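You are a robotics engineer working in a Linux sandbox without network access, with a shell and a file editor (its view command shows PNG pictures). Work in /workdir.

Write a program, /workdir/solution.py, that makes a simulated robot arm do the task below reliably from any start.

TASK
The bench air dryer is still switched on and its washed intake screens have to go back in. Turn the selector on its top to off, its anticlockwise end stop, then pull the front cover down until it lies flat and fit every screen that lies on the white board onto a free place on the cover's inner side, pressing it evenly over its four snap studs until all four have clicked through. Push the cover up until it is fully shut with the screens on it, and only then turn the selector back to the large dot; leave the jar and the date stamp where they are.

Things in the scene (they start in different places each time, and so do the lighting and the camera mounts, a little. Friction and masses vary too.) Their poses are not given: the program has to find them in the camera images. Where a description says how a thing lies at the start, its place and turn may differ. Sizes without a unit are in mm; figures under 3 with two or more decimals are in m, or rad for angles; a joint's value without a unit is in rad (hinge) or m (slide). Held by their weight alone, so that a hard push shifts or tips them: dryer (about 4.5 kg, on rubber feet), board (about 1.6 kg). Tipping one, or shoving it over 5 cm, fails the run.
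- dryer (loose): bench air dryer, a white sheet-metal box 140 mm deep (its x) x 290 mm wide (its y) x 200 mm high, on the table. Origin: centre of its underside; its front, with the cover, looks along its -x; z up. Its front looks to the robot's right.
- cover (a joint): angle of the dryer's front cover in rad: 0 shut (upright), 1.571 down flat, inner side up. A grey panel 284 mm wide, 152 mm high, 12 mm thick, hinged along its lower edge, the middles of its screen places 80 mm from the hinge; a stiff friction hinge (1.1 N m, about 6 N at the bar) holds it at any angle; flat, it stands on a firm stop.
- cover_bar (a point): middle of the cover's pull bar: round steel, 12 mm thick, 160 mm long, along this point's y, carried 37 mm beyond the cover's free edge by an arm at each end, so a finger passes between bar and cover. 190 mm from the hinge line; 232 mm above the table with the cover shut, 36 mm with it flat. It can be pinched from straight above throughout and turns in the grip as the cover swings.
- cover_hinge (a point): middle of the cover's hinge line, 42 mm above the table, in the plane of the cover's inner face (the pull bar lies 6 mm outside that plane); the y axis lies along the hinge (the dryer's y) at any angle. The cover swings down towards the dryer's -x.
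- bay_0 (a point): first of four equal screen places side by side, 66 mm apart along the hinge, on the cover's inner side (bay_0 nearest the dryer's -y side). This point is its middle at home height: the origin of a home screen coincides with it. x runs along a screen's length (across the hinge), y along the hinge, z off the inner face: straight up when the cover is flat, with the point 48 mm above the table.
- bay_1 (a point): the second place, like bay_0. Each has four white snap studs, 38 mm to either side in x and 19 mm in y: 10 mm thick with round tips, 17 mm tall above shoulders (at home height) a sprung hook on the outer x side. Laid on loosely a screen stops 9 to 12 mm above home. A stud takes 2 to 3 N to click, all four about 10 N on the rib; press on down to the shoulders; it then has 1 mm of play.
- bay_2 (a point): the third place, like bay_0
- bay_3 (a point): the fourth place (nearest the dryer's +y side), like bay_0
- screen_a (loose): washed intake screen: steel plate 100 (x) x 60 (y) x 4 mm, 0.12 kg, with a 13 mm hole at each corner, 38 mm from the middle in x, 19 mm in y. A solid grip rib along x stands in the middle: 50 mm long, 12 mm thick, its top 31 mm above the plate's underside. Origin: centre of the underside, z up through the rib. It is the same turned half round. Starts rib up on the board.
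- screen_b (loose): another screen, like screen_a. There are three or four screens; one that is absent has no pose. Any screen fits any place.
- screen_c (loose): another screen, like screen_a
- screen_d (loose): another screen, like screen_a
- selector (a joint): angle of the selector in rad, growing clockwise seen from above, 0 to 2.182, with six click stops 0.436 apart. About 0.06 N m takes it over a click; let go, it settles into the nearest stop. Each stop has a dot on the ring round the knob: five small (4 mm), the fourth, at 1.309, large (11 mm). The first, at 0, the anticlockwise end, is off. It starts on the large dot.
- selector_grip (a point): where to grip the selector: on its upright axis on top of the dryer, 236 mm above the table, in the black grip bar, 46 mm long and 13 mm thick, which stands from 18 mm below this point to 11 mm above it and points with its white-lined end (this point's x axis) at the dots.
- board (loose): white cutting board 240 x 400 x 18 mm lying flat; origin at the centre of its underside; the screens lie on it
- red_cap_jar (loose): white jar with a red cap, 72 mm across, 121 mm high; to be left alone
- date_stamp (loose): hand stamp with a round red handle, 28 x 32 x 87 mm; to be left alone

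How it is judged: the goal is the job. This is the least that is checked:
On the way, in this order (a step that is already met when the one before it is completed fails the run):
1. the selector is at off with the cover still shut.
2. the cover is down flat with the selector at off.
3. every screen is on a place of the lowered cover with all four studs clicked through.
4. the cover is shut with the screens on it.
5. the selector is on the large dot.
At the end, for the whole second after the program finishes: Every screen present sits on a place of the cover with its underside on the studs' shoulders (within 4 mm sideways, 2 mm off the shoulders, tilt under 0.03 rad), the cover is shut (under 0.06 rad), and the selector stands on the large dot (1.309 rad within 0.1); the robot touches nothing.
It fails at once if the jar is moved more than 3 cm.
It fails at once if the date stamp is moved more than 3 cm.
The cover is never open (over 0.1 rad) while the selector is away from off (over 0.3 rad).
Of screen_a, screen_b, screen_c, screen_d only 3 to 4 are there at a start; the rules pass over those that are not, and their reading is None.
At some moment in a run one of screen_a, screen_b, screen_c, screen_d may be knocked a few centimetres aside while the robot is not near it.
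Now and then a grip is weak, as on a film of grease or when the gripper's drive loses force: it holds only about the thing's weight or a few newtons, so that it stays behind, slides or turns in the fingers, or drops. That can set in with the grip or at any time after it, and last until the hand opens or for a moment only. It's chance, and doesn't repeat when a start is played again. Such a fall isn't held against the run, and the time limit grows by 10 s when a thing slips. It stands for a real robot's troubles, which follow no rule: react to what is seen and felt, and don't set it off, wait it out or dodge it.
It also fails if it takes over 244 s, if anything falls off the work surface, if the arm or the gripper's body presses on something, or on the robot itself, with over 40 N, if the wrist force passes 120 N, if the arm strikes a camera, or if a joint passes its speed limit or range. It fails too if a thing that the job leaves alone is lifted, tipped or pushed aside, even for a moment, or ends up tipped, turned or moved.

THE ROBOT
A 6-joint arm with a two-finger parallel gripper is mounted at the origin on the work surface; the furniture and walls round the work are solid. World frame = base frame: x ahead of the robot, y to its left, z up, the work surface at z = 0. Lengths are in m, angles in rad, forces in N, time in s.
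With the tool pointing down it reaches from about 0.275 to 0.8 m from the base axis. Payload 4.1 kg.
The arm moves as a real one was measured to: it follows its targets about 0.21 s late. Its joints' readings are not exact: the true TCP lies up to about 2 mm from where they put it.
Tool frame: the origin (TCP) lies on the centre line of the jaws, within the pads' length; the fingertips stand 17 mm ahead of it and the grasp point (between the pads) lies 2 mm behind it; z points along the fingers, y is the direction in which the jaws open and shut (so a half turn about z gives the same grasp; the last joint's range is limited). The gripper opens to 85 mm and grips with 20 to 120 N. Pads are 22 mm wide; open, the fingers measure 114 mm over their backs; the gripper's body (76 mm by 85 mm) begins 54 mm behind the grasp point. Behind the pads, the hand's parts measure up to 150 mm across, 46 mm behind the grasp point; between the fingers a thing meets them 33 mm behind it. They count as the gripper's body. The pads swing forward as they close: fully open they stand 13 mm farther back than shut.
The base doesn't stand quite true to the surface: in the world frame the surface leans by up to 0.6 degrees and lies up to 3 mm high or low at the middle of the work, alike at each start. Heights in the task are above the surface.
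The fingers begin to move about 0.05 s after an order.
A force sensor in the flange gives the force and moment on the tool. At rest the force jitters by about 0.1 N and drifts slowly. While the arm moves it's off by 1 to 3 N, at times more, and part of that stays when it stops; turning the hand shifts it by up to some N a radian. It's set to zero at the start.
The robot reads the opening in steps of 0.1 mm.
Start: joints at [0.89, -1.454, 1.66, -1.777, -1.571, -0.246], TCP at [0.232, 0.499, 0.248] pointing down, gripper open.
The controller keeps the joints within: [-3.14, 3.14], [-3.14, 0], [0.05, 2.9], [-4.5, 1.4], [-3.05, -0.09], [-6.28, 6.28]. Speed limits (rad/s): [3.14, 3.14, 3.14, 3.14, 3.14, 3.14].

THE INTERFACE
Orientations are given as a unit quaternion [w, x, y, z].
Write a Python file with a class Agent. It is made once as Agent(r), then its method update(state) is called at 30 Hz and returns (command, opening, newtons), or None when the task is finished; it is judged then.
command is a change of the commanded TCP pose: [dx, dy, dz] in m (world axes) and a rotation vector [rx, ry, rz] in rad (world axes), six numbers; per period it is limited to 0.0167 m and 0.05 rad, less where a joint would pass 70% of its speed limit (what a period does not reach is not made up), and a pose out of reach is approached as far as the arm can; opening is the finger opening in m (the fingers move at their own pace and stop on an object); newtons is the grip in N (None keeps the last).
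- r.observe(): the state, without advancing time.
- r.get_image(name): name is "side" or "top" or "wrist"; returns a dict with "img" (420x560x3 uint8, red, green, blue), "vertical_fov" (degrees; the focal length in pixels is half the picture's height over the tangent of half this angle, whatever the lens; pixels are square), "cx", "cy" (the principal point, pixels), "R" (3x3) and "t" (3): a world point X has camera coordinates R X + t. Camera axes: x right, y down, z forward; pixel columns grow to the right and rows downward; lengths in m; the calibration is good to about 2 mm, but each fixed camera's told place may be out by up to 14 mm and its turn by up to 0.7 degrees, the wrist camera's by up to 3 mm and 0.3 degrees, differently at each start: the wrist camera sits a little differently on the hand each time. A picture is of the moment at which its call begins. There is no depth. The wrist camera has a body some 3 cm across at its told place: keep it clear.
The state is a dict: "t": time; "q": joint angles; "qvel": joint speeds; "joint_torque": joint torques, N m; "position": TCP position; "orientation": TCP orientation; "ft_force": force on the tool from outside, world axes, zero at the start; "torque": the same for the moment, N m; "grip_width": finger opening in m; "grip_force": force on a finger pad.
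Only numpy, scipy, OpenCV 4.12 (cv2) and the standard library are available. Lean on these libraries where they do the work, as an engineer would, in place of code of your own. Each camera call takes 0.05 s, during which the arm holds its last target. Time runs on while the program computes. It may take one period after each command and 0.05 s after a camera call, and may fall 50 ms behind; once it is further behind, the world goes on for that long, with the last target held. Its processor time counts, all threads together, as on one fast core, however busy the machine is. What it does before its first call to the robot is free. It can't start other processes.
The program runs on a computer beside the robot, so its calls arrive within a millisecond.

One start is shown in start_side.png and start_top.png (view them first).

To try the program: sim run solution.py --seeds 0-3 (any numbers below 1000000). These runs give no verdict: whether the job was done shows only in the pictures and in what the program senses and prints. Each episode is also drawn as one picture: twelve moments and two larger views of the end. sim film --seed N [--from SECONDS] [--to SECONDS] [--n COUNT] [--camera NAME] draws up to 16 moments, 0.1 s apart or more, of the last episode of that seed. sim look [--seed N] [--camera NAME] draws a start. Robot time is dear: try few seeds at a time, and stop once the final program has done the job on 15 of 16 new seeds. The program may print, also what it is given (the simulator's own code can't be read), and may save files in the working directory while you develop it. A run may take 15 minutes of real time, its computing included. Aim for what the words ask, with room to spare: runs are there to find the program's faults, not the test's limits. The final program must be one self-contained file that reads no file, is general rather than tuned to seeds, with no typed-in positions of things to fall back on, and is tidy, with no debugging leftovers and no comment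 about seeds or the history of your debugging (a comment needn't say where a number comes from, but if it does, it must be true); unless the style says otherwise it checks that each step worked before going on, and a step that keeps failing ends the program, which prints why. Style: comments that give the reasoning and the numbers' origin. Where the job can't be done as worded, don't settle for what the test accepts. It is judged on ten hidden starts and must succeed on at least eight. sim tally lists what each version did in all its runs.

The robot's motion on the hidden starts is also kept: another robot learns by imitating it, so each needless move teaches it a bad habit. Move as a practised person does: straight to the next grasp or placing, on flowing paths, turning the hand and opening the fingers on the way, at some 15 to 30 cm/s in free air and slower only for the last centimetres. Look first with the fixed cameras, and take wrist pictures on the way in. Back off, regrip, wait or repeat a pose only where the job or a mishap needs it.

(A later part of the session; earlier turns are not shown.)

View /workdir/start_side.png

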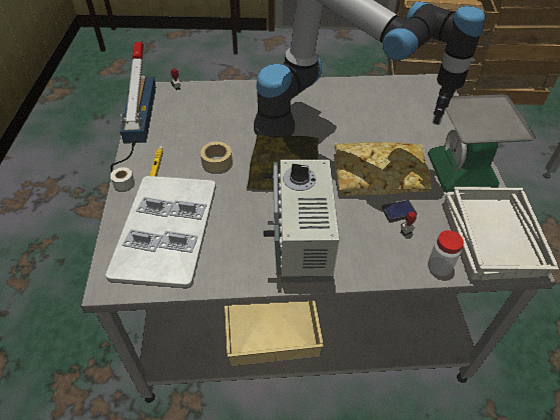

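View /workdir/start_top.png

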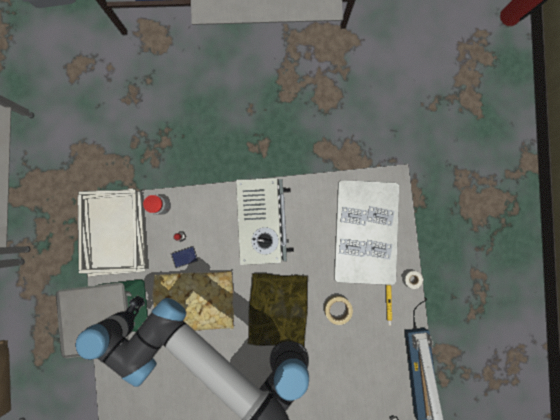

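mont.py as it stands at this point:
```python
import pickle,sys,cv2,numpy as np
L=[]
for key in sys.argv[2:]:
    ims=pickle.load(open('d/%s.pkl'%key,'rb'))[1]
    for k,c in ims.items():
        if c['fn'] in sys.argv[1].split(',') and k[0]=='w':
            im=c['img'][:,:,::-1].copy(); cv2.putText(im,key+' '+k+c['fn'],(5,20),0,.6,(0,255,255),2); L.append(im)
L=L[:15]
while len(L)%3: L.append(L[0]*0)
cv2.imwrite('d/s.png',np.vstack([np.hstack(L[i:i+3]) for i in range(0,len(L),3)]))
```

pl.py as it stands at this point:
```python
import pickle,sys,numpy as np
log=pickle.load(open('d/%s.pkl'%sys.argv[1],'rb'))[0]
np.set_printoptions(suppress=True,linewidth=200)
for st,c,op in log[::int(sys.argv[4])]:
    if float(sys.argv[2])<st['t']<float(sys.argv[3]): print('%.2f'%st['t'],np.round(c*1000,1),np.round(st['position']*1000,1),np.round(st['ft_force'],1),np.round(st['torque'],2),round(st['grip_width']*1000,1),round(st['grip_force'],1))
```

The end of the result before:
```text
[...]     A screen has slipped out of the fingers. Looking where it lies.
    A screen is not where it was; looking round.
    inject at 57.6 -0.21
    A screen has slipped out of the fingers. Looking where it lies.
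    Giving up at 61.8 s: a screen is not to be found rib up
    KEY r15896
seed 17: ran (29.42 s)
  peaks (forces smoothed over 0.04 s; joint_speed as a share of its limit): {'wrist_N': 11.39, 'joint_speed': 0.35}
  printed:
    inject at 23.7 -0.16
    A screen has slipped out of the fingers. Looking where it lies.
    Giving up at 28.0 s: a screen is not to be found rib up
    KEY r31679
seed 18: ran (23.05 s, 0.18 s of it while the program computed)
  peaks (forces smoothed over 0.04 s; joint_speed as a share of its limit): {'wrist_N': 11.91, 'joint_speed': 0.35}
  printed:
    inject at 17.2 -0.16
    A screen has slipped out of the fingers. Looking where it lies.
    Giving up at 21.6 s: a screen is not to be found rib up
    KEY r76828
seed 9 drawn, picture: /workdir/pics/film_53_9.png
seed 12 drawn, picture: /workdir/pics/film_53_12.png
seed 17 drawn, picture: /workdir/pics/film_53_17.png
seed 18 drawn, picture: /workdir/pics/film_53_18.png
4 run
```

```bash
cd /workdir; python3 mont.py hunt r89488 r15896 r31679 r76828; for k in r89488 r15896 r31679 r76828; do echo $k; grep -E "COVER|locate \[|search survey|fit see_(places|held|fitted)|reach" d/$k.txt | cut -c1-170; done
```

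View /workdir/d/s.png

```text
r89488
0.82 search survey [(0.83, [570.9, -259.3, 18.0]), (0.82, [530.8, -357.4, 18.0]), (0.8, [414.0, -310.1, 18.0]), (0.78, [445.9, -211.0, 18.0]), (0.39, [681.4, -278.5, 18.0
3.37 == turn_selector/reach  at [471.8, 206.7, 300.7, -0.1, -0.1, -1593.8] F [-9.0, 0.7, 1.2] w 44.9 cover 0.000
4.83 search survey [(0.83, [567.5, -262.9, 15.7]), (0.83, [527.4, -361.0, 15.7]), (0.8, [410.6, -313.7, 15.7]), (0.78, [442.6, -214.5, 15.7]), (0.4, [530.5, -203.5, 15.7]
7.45 == open_cover/move_cover/reach  at [532.2, 161.6, 282.0, -0.0, -0.3, 91.9] F [-0.0, -0.4, 1.5] w 33.9 cover 0.000
11.75 COVER expected 1.561 seen 1.554
14.03 search locate [(0.54, [516.3, -370.7, 15.7])]
14.03 fit locate [517.0, -370.5, 16.2] d=[0.5, -0.6, 0.5, 0.0, -0.0, -24.1] agree 0.44
14.03 == fit_screens/fit_screen/pick/reach  at [530.7, -340.1, 145.8, -0.3, -0.3, -1870.9] F [0.4, 0.0, 0.6] w 33.9 cover 1.571
18.92 == fit_screens/fit_screen/pick/reach  at [470.0, -18.8, 188.4, -0.1, -0.1, -1395.0] F [0.1, -0.1, -0.5] w 85.0 cover 1.571
22.15 fit see_held [458.3, 43.2, 92.0] d=[-0.1, 0.1, -0.5, -0.0, -5.0, 0.4] agree 0.79
22.15 fit see_places [540.1, 160.2, 40.1] d=[0.9, 0.8, -0.3, 0.7, -0.3, -2.4] agree 0.71
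24.07 fit see_fitted [456.9, 64.2, 48.1] d=[0.1, 0.5, 2.0, 0.4, 0.3, 0.8] agree 0.83
24.07 fit see_fitted [456.8, 64.2, 52.2] d=[0.2, 0.4, -2.9, -6.6, 55.1, -0.1] agree 0.55
25.90 search locate [(0.57, [399.3, -322.2, 15.7])]
25.90 fit locate [399.8, -321.2, 17.0] d=[-1.0, 0.1, 1.3, -0.0, 0.2, -1.2] agree 0.49
25.90 == fit_screens/fit_screen/pick/reach  at [413.9, -290.1, 141.0, -0.4, -0.2, -1906.1] F [-0.1, -0.2, 1.0] w 33.9 cover 1.571
29.47 fit see_held [515.6, 54.1, 90.5] d=[-0.2, 0.2, -1.3, -0.0, -3.1, 0.7] agree 0.86
29.47 fit see_places [540.6, 159.3, 39.9] d=[-1.0, -0.3, -0.2, 0.3, -0.5, -1.0] agree 0.72
31.20 == fit_screens/fit_screen/pick/reach  at [522.5, 74.1, 188.4, -0.1, -0.0, -1395.0] F [-2.5, 3.3, -14.3] w 85.0 cover 1.571
34.77 fit see_fitted [520.1, 75.0, 48.0] d=[-0.5, -1.6, 2.2, 1.7, -0.1, -1.0] agree 0.83
34.77 fit see_fitted [520.7, 74.2, 54.2] d=[0.4, -1.2, -0.6, 11.7, 18.8, 1.2] agree 0.48
36.47 search locate [(0.22, [540.0, -242.6, 15.7])]
36.47 fit locate [540.2, -241.7, 15.5] d=[-0.9, -0.1, -0.2, 0.0, -0.1, 22.1] agree 0.28
37.95 == fit_screens/fit_screen/pick/reach  at [567.6, -262.8, 188.4, -0.1, -0.0, -1395.1] F [1.6, -0.1, -5.7] w 85.0 cover 1.571
41.65 fit see_held [582.5, 65.4, 91.7] d=[0.4, 0.3, -0.1, -0.0, -4.4, 0.2] agree 0.26
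41.65 fit see_held [582.4, 64.9, 84.6] d=[0.9, 0.1, -0.3, -0.0, -0.0, -0.0] agree 0.27
41.65 fit see_held [582.1, 66.7, 78.1] d=[-1.0, 0.1, 0.2, -0.0, -1.0, 0.1] agree 0.24
41.65 fit see_places [540.5, 158.1, 39.9] d=[-1.2, 0.2, 0.1, -0.1, 0.5, 1.0] agree 0.59
45.65 == fit_screens/fit_screen/pick/reach  at [586.5, 84.1, 188.5, -0.1, -0.0, -1395.0] F [0.1, 0.6, -1.1] w 85.0 cover 1.571
48.35 fit see_held [590.8, 60.8, 91.5] d=[0.3, 0.1, -0.8, 0.0, -2.6, 0.4] agree 0.73
48.35 fit see_places [540.2, 157.6, 40.3] d=[-0.4, 0.4, 0.4, -0.6, 1.1, 0.3] agree 0.68
50.53 fit see_fitted [586.9, 84.9, 47.9] d=[-0.3, 0.4, 1.5, -2.8, -0.5, -0.0] agree 0.87
50.53 fit see_fitted [586.8, 84.8, 51.7] d=[-0.2, 0.3, -3.8, -11.6, 46.9, 0.4] agree 0.57
52.20 search locate [(0.56, [430.7, -222.2, 15.7])]
52.20 fit locate [432.3, -221.8, 16.2] d=[1.0, -1.3, 0.5, 0.0, -0.1, -19.9] agree 0.45
52.20 == fit_screens/fit_screen/pick/reach  at [453.8, -192.4, 143.1, -0.5, -0.4, -1964.0] F [-0.4, -0.4, 2.0] w 33.9 cover 1.571
r15896
0.82 search survey [(0.73, [435.6, -251.6, 18.0]), (0.7, [568.1, -364.4, 18.0]), (0.62, [440.1, -360.0, 18.0]), (0.61, [567.3, -260.3, 18.0]), (0.44, [511.4, -217.4, 18.0
3.43 == turn_selector/reach  at [480.4, 174.2, 300.2, -0.0, -0.1, -1635.2] F [3.6, 1.5, -0.0] w 44.9 cover 0.000
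4.90 search survey [(0.72, [441.4, -250.6, 15.9]), (0.7, [573.9, -363.4, 15.9]), (0.62, [447.9, -359.1, 15.9]), (0.6, [571.2, -257.1, 15.9]), (0.44, [517.2, -216.4, 15.9]
7.52 == open_cover/move_cover/reach  at [545.4, 123.7, 281.3, -0.0, -0.3, 49.5] F [0.9, 0.4, 1.1] w 33.9 cover 0.000
11.88 COVER expected 1.562 seen 1.567
13.77 search locate [(0.36, [567.1, -338.4, 15.9])]
13.77 fit locate [567.0, -338.4, 15.1] d=[-0.0, -0.1, -0.8, 0.0, -0.1, 5.7] agree 0.25
15.02 == fit_screens/fit_screen/pick/reach  at [573.9, -363.4, 188.2, -0.0, -0.0, -1441.2] F [0.1, -1.0, -0.0] w 85.0 cover 1.571
18.82 fit see_held [534.2, 17.5, 93.4] d=[-1.0, 0.2, 2.1, 0.0, -31.5, 0.2] agree 0.73
18.82 fit see_places [553.8, 119.8, 41.3] d=[-1.1, 0.5, 1.0, 0.7, 1.3, -1.8] agree 0.72
21.00 fit see_fitted [532.0, 37.4, 47.9] d=[-1.1, 0.9, 0.6, -2.8, -4.5, 2.1] agree 0.84
21.00 fit see_fitted [531.4, 36.8, 53.8] d=[-0.6, 0.2, -2.6, -13.9, 41.5, 1.8] agree 0.49
22.87 search locate [(0.35, [437.4, -356.3, 15.9])]
22.87 fit locate [437.6, -355.8, 16.2] d=[-0.5, 0.2, 0.3, 0.0, 0.1, -4.3] agree 0.31
24.18 == fit_screens/fit_screen/pick/reach  at [447.9, -359.1, 188.2, -0.0, -0.0, -1441.2] F [-0.3, -0.9, -12.4] w 85.0 cover 1.571
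29.03 == fit_screens/fit_screen/pick/reach  at [461.4, -55.4, 188.2, 0.0, 0.0, -1441.2] F [0.1, 0.3, -0.1] w 85.0 cover 1.571
32.53 fit see_held [466.4, 2.9, 91.1] d=[0.5, 0.1, -1.3, -0.0, -5.4, -0.0] agree 0.81
32.53 fit see_places [552.8, 120.5, 41.8] d=[0.8, 0.9, 0.5, -0.6, -0.2, 2.3] agree 0.82
34.45 fit see_fitted [465.8, 29.0, 47.9] d=[-0.5, 0.9, 0.1, -4.9, -5.6, -0.6] agree 0.78
34.45 fit see_fitted [465.5, 28.8, 52.8] d=[-0.4, 0.6, -4.0, -17.4, 49.5, 2.8] agree 0.52
35.95 search locate [(0.24, [560.9, -243.0, 15.9])]
35.95 fit locate [560.3, -242.3, 15.7] d=[-0.7, -0.5, -0.2, 0.0, -0.1, -15.5] agree 0.26
39.63 == fit_screens/fit_screen/pick/reach  at [571.2, -257.2, 188.2, 0.0, 0.0, -1441.2] F [0.1, -0.2, 1.3] w 85.0 cover 1.571
43.13 fit see_held [593.7, 21.7, 92.2] d=[0.6, -0.2, 0.4, 0.0, 8.1, -0.1] agree 0.34
43.13 fit see_held [593.1, 22.8, 85.4] d=[-0.6, -0.7, 0.6, 0.0, 2.3, -0.3] agree 0.31
43.13 fit see_held [593.0, 22.5, 78.0] d=[-0.3, -0.8, 0.1, 0.0, -0.7, -0.9] agree 0.33
43.13 fit see_places [553.9, 118.8, 41.0] d=[-1.8, -0.9, -0.8, -1.4, -0.7, 2.1] agree 0.67
47.13 == fit_screens/fit_screen/pick/reach  at [596.4, 43.0, 188.2, 0.0, 0.0, -1441.1] F [0.1, 0.6, -0.9] w 85.0 cover 1.571
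49.33 fit see_held [592.4, 31.9, 86.0] d=[1.0, 0.1, 1.1, 0.0, -8.9, 0.2] agree 0.90
49.33 fit see_places [553.7, 118.6, 40.8] d=[-0.2, 0.2, -0.1, -0.8, 2.2, 1.6] agree 0.61
51.58 fit see_fitted [597.9, 43.8, 47.3] d=[0.1, 0.8, 0.3, -1.4, -0.5, 0.5] agree 0.81
51.58 fit see_fitted [597.5, 43.7, 52.0] d=[0.1, 0.4, -4.0, -23.6, 57.7, 2.7] agree 0.57
53.22 search locate [(0.29, [437.0, -259.7, 15.9])]
53.22 fit locate [435.5, -259.3, 16.1] d=[-0.5, -1.4, 0.2, -0.1, 0.0, -7.7] agree 0.36
54.53 == fit_screens/fit_screen/pick/reach  at [441.3, -250.6, 188.2, 0.0, 0.0, -1441.2] F [0.2, 0.7, 0.8] w 85.0 cover 1.571
r31679
0.82 search survey [(0.85, [555.3, -249.8, 18.0]), (0.84, [527.2, -151.7, 18.0]), (0.8, [402.8, -190.2, 18.0]), (0.75, [429.9, -284.5, 18.0]), (0.3, [294.9, -68.3, 18.0])
3.50 == turn_selector/reach  at [476.5, 154.1, 296.0, -0.1, 0.0, -1672.4] F [2.8, -5.6, 0.2] w 44.9 cover 0.000
4.93 search survey [(0.85, [563.0, -240.8, 14.8]), (0.84, [535.0, -142.7, 14.8]), (0.81, [410.6, -181.2, 14.8]), (0.74, [437.7, -275.5, 14.8]), (0.32, [306.5, -58.3, 14.8
8.60 search locate [(0.83, [531.7, -142.2, 14.8])]
8.60 fit locate [532.2, -141.8, 15.8] d=[0.2, -0.6, 1.0, 0.0, -0.1, 28.5] agree 0.77
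8.60 == open_cover/set_aside/pick/reach  at [528.9, -118.5, 167.0, 0.1, 0.4, -1257.3] F [0.1, -1.4, -1.0] w 33.9 cover 0.000
14.93 == open_cover/move_cover/reach  at [561.2, 78.5, 279.6, 0.0, -0.4, 13.6] F [-1.6, -0.5, 0.1] w 33.9 cover 0.000
19.27 COVER expected 1.561 seen 1.566
20.85 search locate [(0.72, [438.1, -276.9, 14.8])]
20.85 fit locate [438.8, -276.3, 15.9] d=[0.3, -0.8, 1.0, 0.2, 0.1, -27.4] agree 0.72
20.85 == fit_screens/fit_screen/pick/reach  at [450.7, -257.9, 144.8, -0.3, -0.3, -1130.9] F [-1.3, -0.8, 0.5] w 33.9 cover 1.571
23.98 fit see_held [461.3, -9.5, 91.8] d=[0.3, 0.4, 0.3, -0.0, 6.2, 0.0] agree 0.30
23.98 fit see_held [461.0, -8.7, 85.0] d=[-0.5, 0.2, 0.5, -0.0, -0.9, -0.1] agree 0.26
23.98 fit see_held [461.0, -8.4, 77.4] d=[-0.8, 0.2, -0.1, 0.0, 0.1, 0.3] agree 0.25
23.98 fit see_places [552.8, 100.1, 40.3] d=[-0.1, 0.4, 0.3, 0.6, 0.5, -1.2] agree 0.77
r76828
0.82 search survey [(0.84, [432.0, -365.4, 18.0]), (0.81, [561.4, -377.7, 18.0]), (0.81, [572.1, -274.2, 18.0]), (0.74, [442.6, -261.8, 18.0]), (0.36, [350.0, -486.3, 18.
3.65 == turn_selector/reach  at [451.8, 167.7, 299.9, 0.0, -0.1, -1718.8] F [7.5, -2.7, 0.6] w 44.9 cover 0.000
5.12 search survey [(0.84, [433.1, -374.3, 15.6]), (0.81, [562.6, -386.7, 15.6]), (0.8, [573.2, -283.2, 15.6]), (0.73, [443.8, -270.8, 15.6]), (0.36, [518.8, -257.6, 15.6
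7.73 == open_cover/move_cover/reach  at [508.0, 113.9, 281.9, -0.0, -0.2, -41.0] F [1.0, 0.7, 0.3] w 33.9 cover 0.000
12.07 COVER expected 1.562 seen 1.538
13.95 search locate [(0.7, [553.9, -391.8, 15.6])]
13.95 fit locate [554.0, -391.5, 17.0] d=[-0.3, 0.1, 1.4, -0.1, 0.1, -35.4] agree 0.62
13.95 == fit_screens/fit_screen/pick/reach  at [560.1, -363.7, 144.1, -0.4, -0.4, -1378.4] F [-0.2, -0.1, 0.3] w 33.9 cover 1.571
17.52 fit see_held [554.5, 4.6, 91.2] d=[0.9, -0.4, -0.5, 0.0, -7.2, -0.0] agree 0.40
17.52 fit see_held [555.1, 6.2, 84.6] d=[-0.7, 0.2, -0.2, -0.0, 0.5, 0.0] agree 0.33
17.52 fit see_held [554.9, 5.4, 77.4] d=[0.1, 0.0, -0.4, 0.0, 3.9, 0.0] agree 0.38
17.52 fit see_places [516.0, 109.0, 39.3] d=[1.2, 1.6, -1.0, -3.3, -1.6, 16.9] agree 0.40
```

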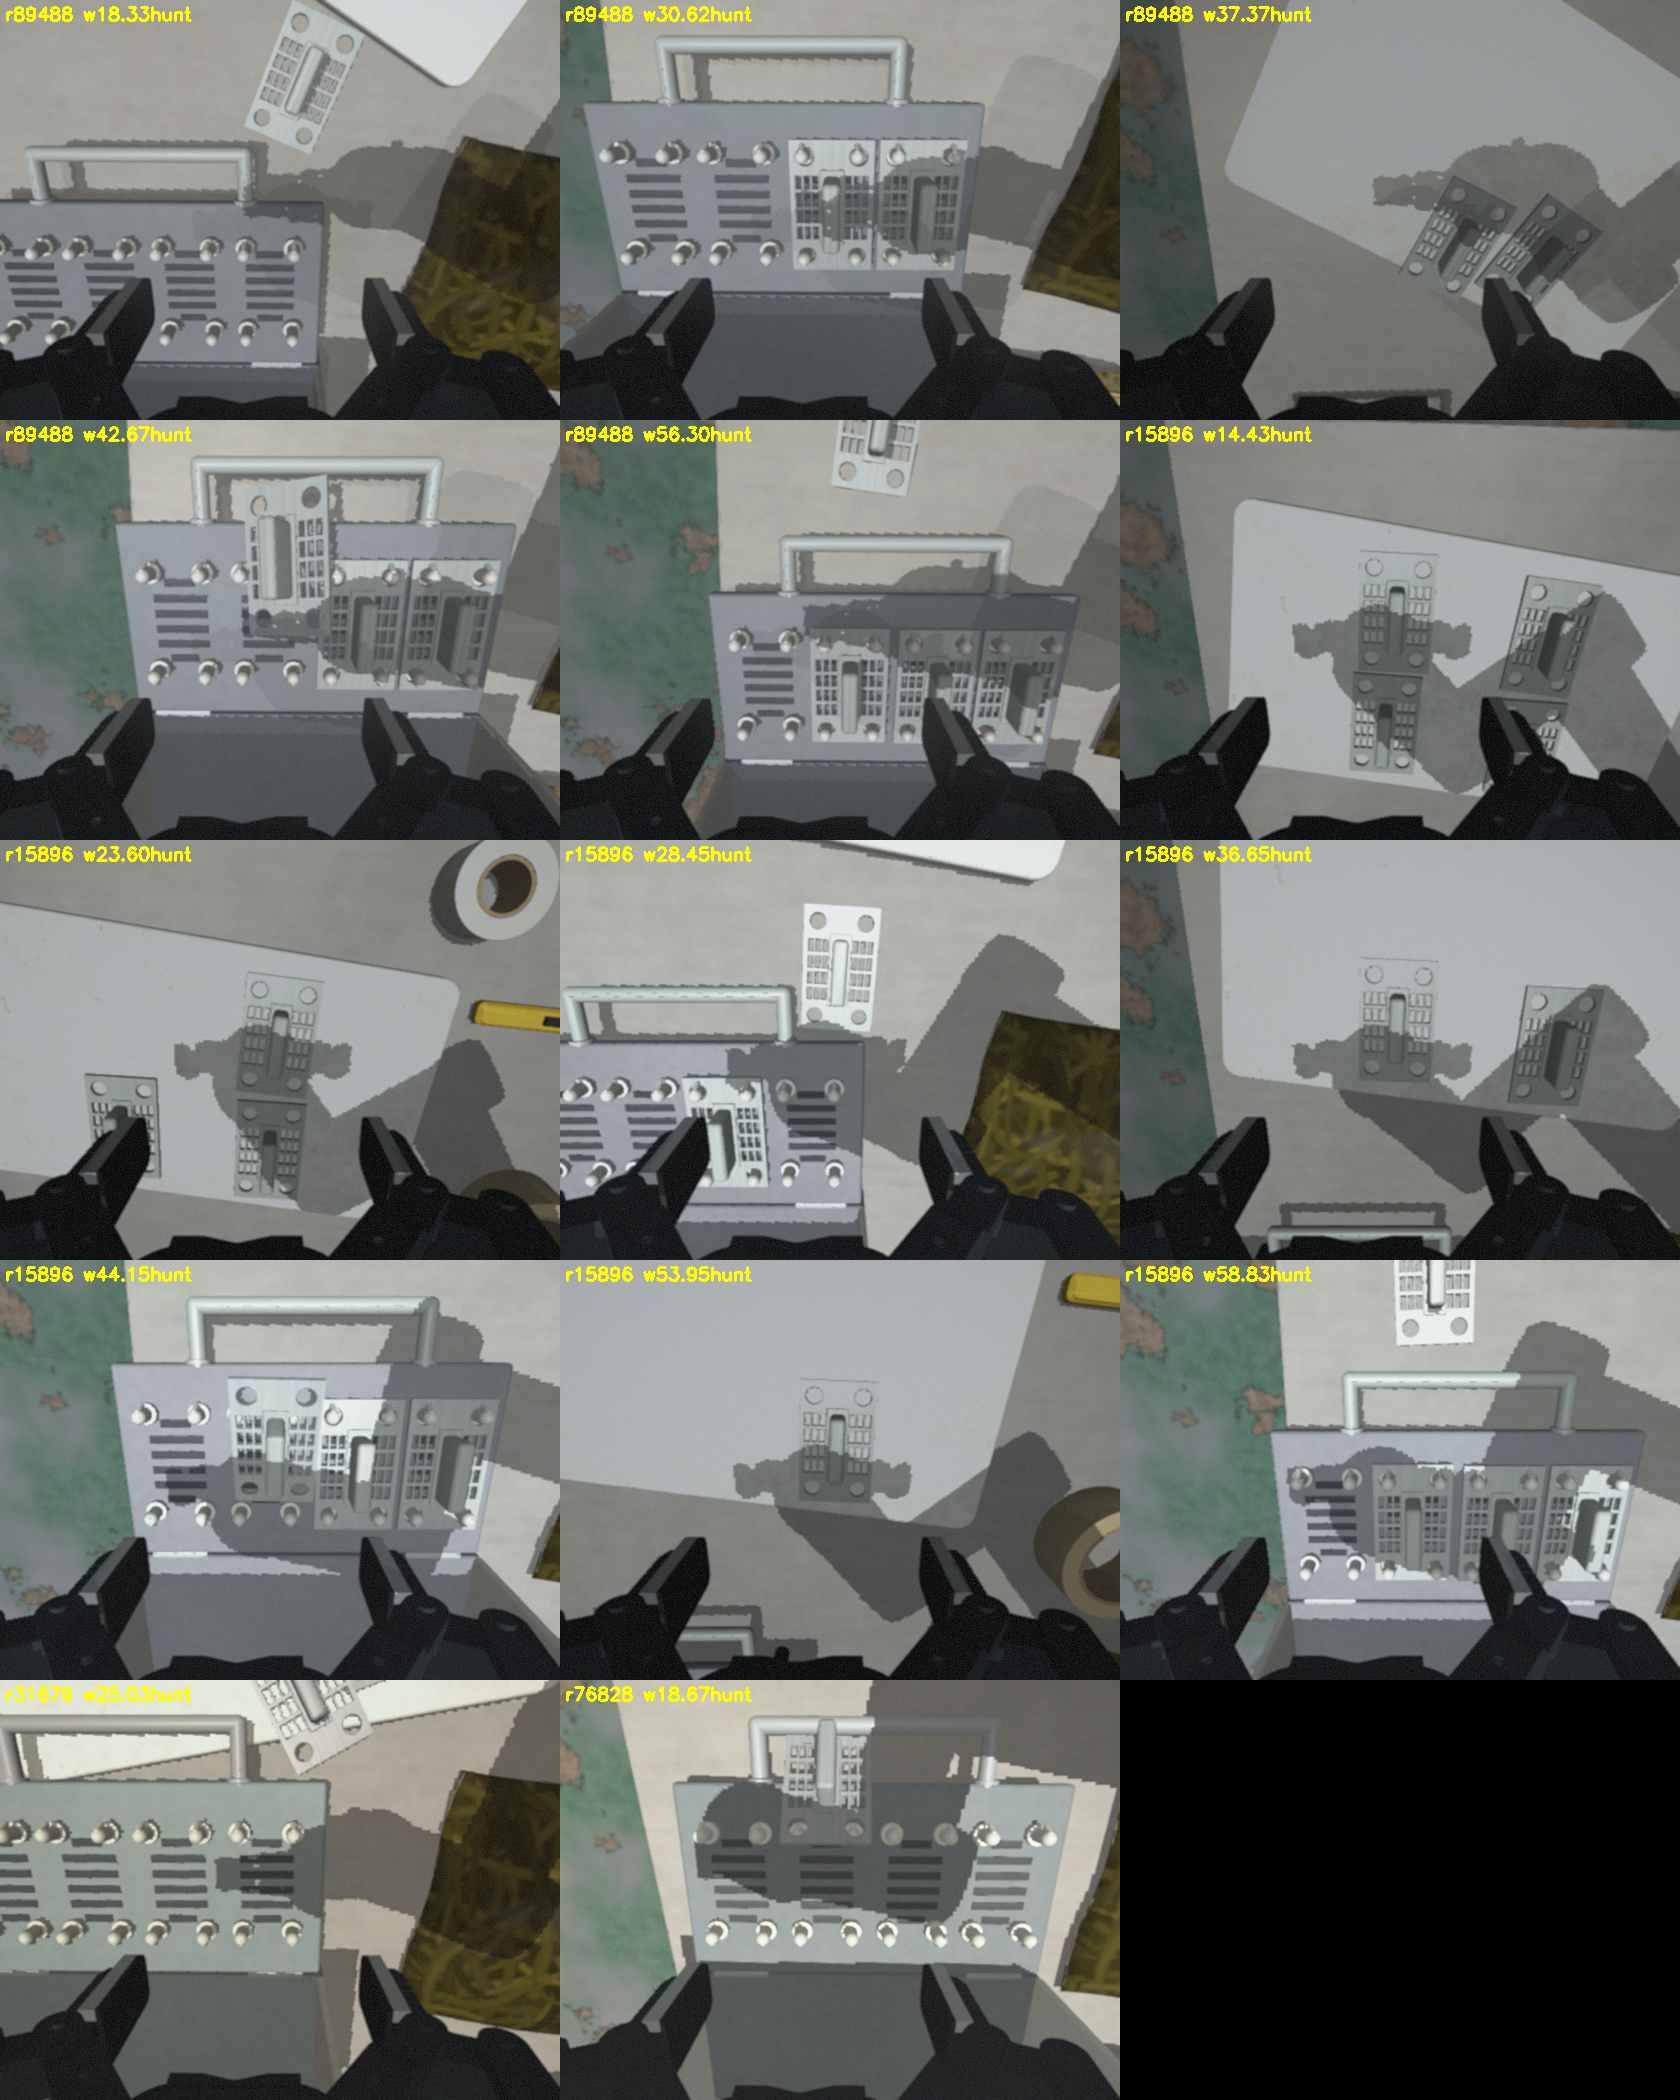

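```bash
cd /workdir; python3 mont.py move_cover r76828 r89488 r70411 r72671 r39422; grep -B1 -A1 COVER d/r76828.txt; python3 pl.py r76828 10.6 11.8 2; awk '$1>36 && $1<38.1' d/r89488.txt | grep "fit hunt"
```

View /workdir/d/s.png

```text
12.07 fit see_cover [517.7, 107.9, 41.2] d=[0.3, 2.3, 0.9, -0.2, -1.1, -2.6] agree 0.50
12.07 COVER expected 1.562 seen 1.538
12.07 == fit_screens/find  at [526.4, -81.8, 69.1, 0.4, -0.2, 45.0] F [0.3, -0.2, 0.8] w 33.9 cover 1.571
10.65 [526.2 -79.   86.6  44.8] [526.2 -67.6 120.3] [-5.7  4.1  5.1] [ 1.2   1.24 -0.12] 10.7 25.3
10.72 [526.3 -80.7  76.8  44.8] [526.3 -71.2 111. ] [-4.7  3.4  4.4] [ 1.2   1.13 -0.14] 10.7 25.0
10.78 [526.2 -81.8  67.9  44.8] [526.3 -74.1 101.5] [-4.3  3.5  4.3] [ 1.27  1.2  -0.13] 10.7 24.9
10.85 [526.2 -82.3  60.3  44.8] [526.3 -76.7  91.8] [-4.3  4.3  4.8] [ 1.36  1.2  -0.12] 10.7 24.8
10.92 [526.2 -82.6  54.1  44.8] [526.3 -78.6  82.5] [-3.4  4.5  3.6] [ 1.5   1.08 -0.12] 10.7 24.6
10.98 [526.1 -82.6  49.4  44.8] [526.3 -79.9  73.7] [-3.6  5.   2.7] [ 1.72  0.92 -0.12] 10.7 24.5
11.05 [526.1 -82.5  46.1  44.8] [526.3 -80.7  65.9] [-2.4  5.3  3.3] [ 1.81  0.75 -0.12] 10.7 24.4
11.12 [526.  -82.3  44.3  44.8] [526.2 -81.2  59.3] [-2.2  6.8  3.4] [ 2.22  0.58 -0.12] 10.7 24.4
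11.18 [526.  -82.2  43.6  44.8] [526.1 -81.3  53.9] [-1.8  7.5  4.3] [ 2.54  0.44 -0.13] 10.7 24.4
11.25 [526.  -82.   42.9  44.8] [526.1 -81.4  50. ] [-1.5  9.1  5. ] [ 2.65  0.34 -0.13] 10.7 24.5
11.32 [526.  -81.8  42.1  44.8] [526.1 -81.3  47.3] [-0.5  8.7  4.8] [ 2.55  0.14 -0.15] 10.7 24.4
11.38 [525.9 -81.7  41.4  44.8] [526.2 -81.4  45.6] [-2.8  6.   9. ] [ 1.91  0.59 -0.15] 10.7 24.8
11.45 [525.9 -81.6  40.7  44.8] [526.2 -81.6  44.3] [-2.4  4.4 10.3] [ 1.48  0.64 -0.15] 10.7 25.1
11.52 [525.8 -81.5  39.9  44.8] [526.2 -81.6  43.3] [-2.4  2.7  9.1] [ 0.93  0.64 -0.14] 10.7 25.1
11.58 [526.2 -81.7  42.9  45.1] [526.2 -81.7  42.5] [-2.8  1.3  9.8] [ 0.57  0.67 -0.13] 10.7 25.1
11.65 [526.2 -81.7  42.9  45.1] [526.  -81.7  41.8] [-0.5 -0.   0.7] [ 0.01  0.01 -0.12] 16.7 0.0
11.72 [526.2 -81.7  46.6  45.1] [526.  -81.6  41.9] [0.1 0.2 0.4] [ 0.02  0.01 -0.13] 26.5 0.0
11.78 [526.2 -81.7  55.1  45.1] [526.  -81.6  42.4] [-0.2 -0.1 -0. ] [ 0.   -0.01 -0.14] 33.8 0.0
37.68 fit hunt [506.0, -229.4, 20.4] d=[0.8, 1.9, -4.6, 49.6, 2.9, 16.3] agree 0.64
37.72 fit hunt [503.7, -228.4, 11.9] d=[-2.6, -3.2, 6.9, 88.6, 95.9, 33.4] agree 0.51
37.75 fit hunt [463.3, -237.8, 66.0] d=[-0.1, -2.0, 1.0, 5.0, -1.1, -8.4] agree 0.46
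37.78 fit hunt [508.1, -231.5, 32.0] d=[3.9, 5.1, -13.0, 65.6, -59.2, 5.4] agree 0.42
37.82 fit hunt [564.5, -248.4, 43.8] d=[1.1, -0.0, -1.2, 75.3, 75.1, 33.6] agree 0.25
37.85 fit hunt [521.4, -238.4, 66.0] d=[0.4, 0.4, 1.0, 19.4, 13.2, -24.9] agree 0.31
37.88 fit hunt [584.9, -236.7, 3.5] d=[0.7, 0.1, -1.5, 83.1, -84.0, 26.7] agree 0.24
37.92 fit hunt [589.3, -268.5, 64.9] d=[0.4, -0.2, -0.1, 26.3, -64.7, 16.9] agree 0.24
```

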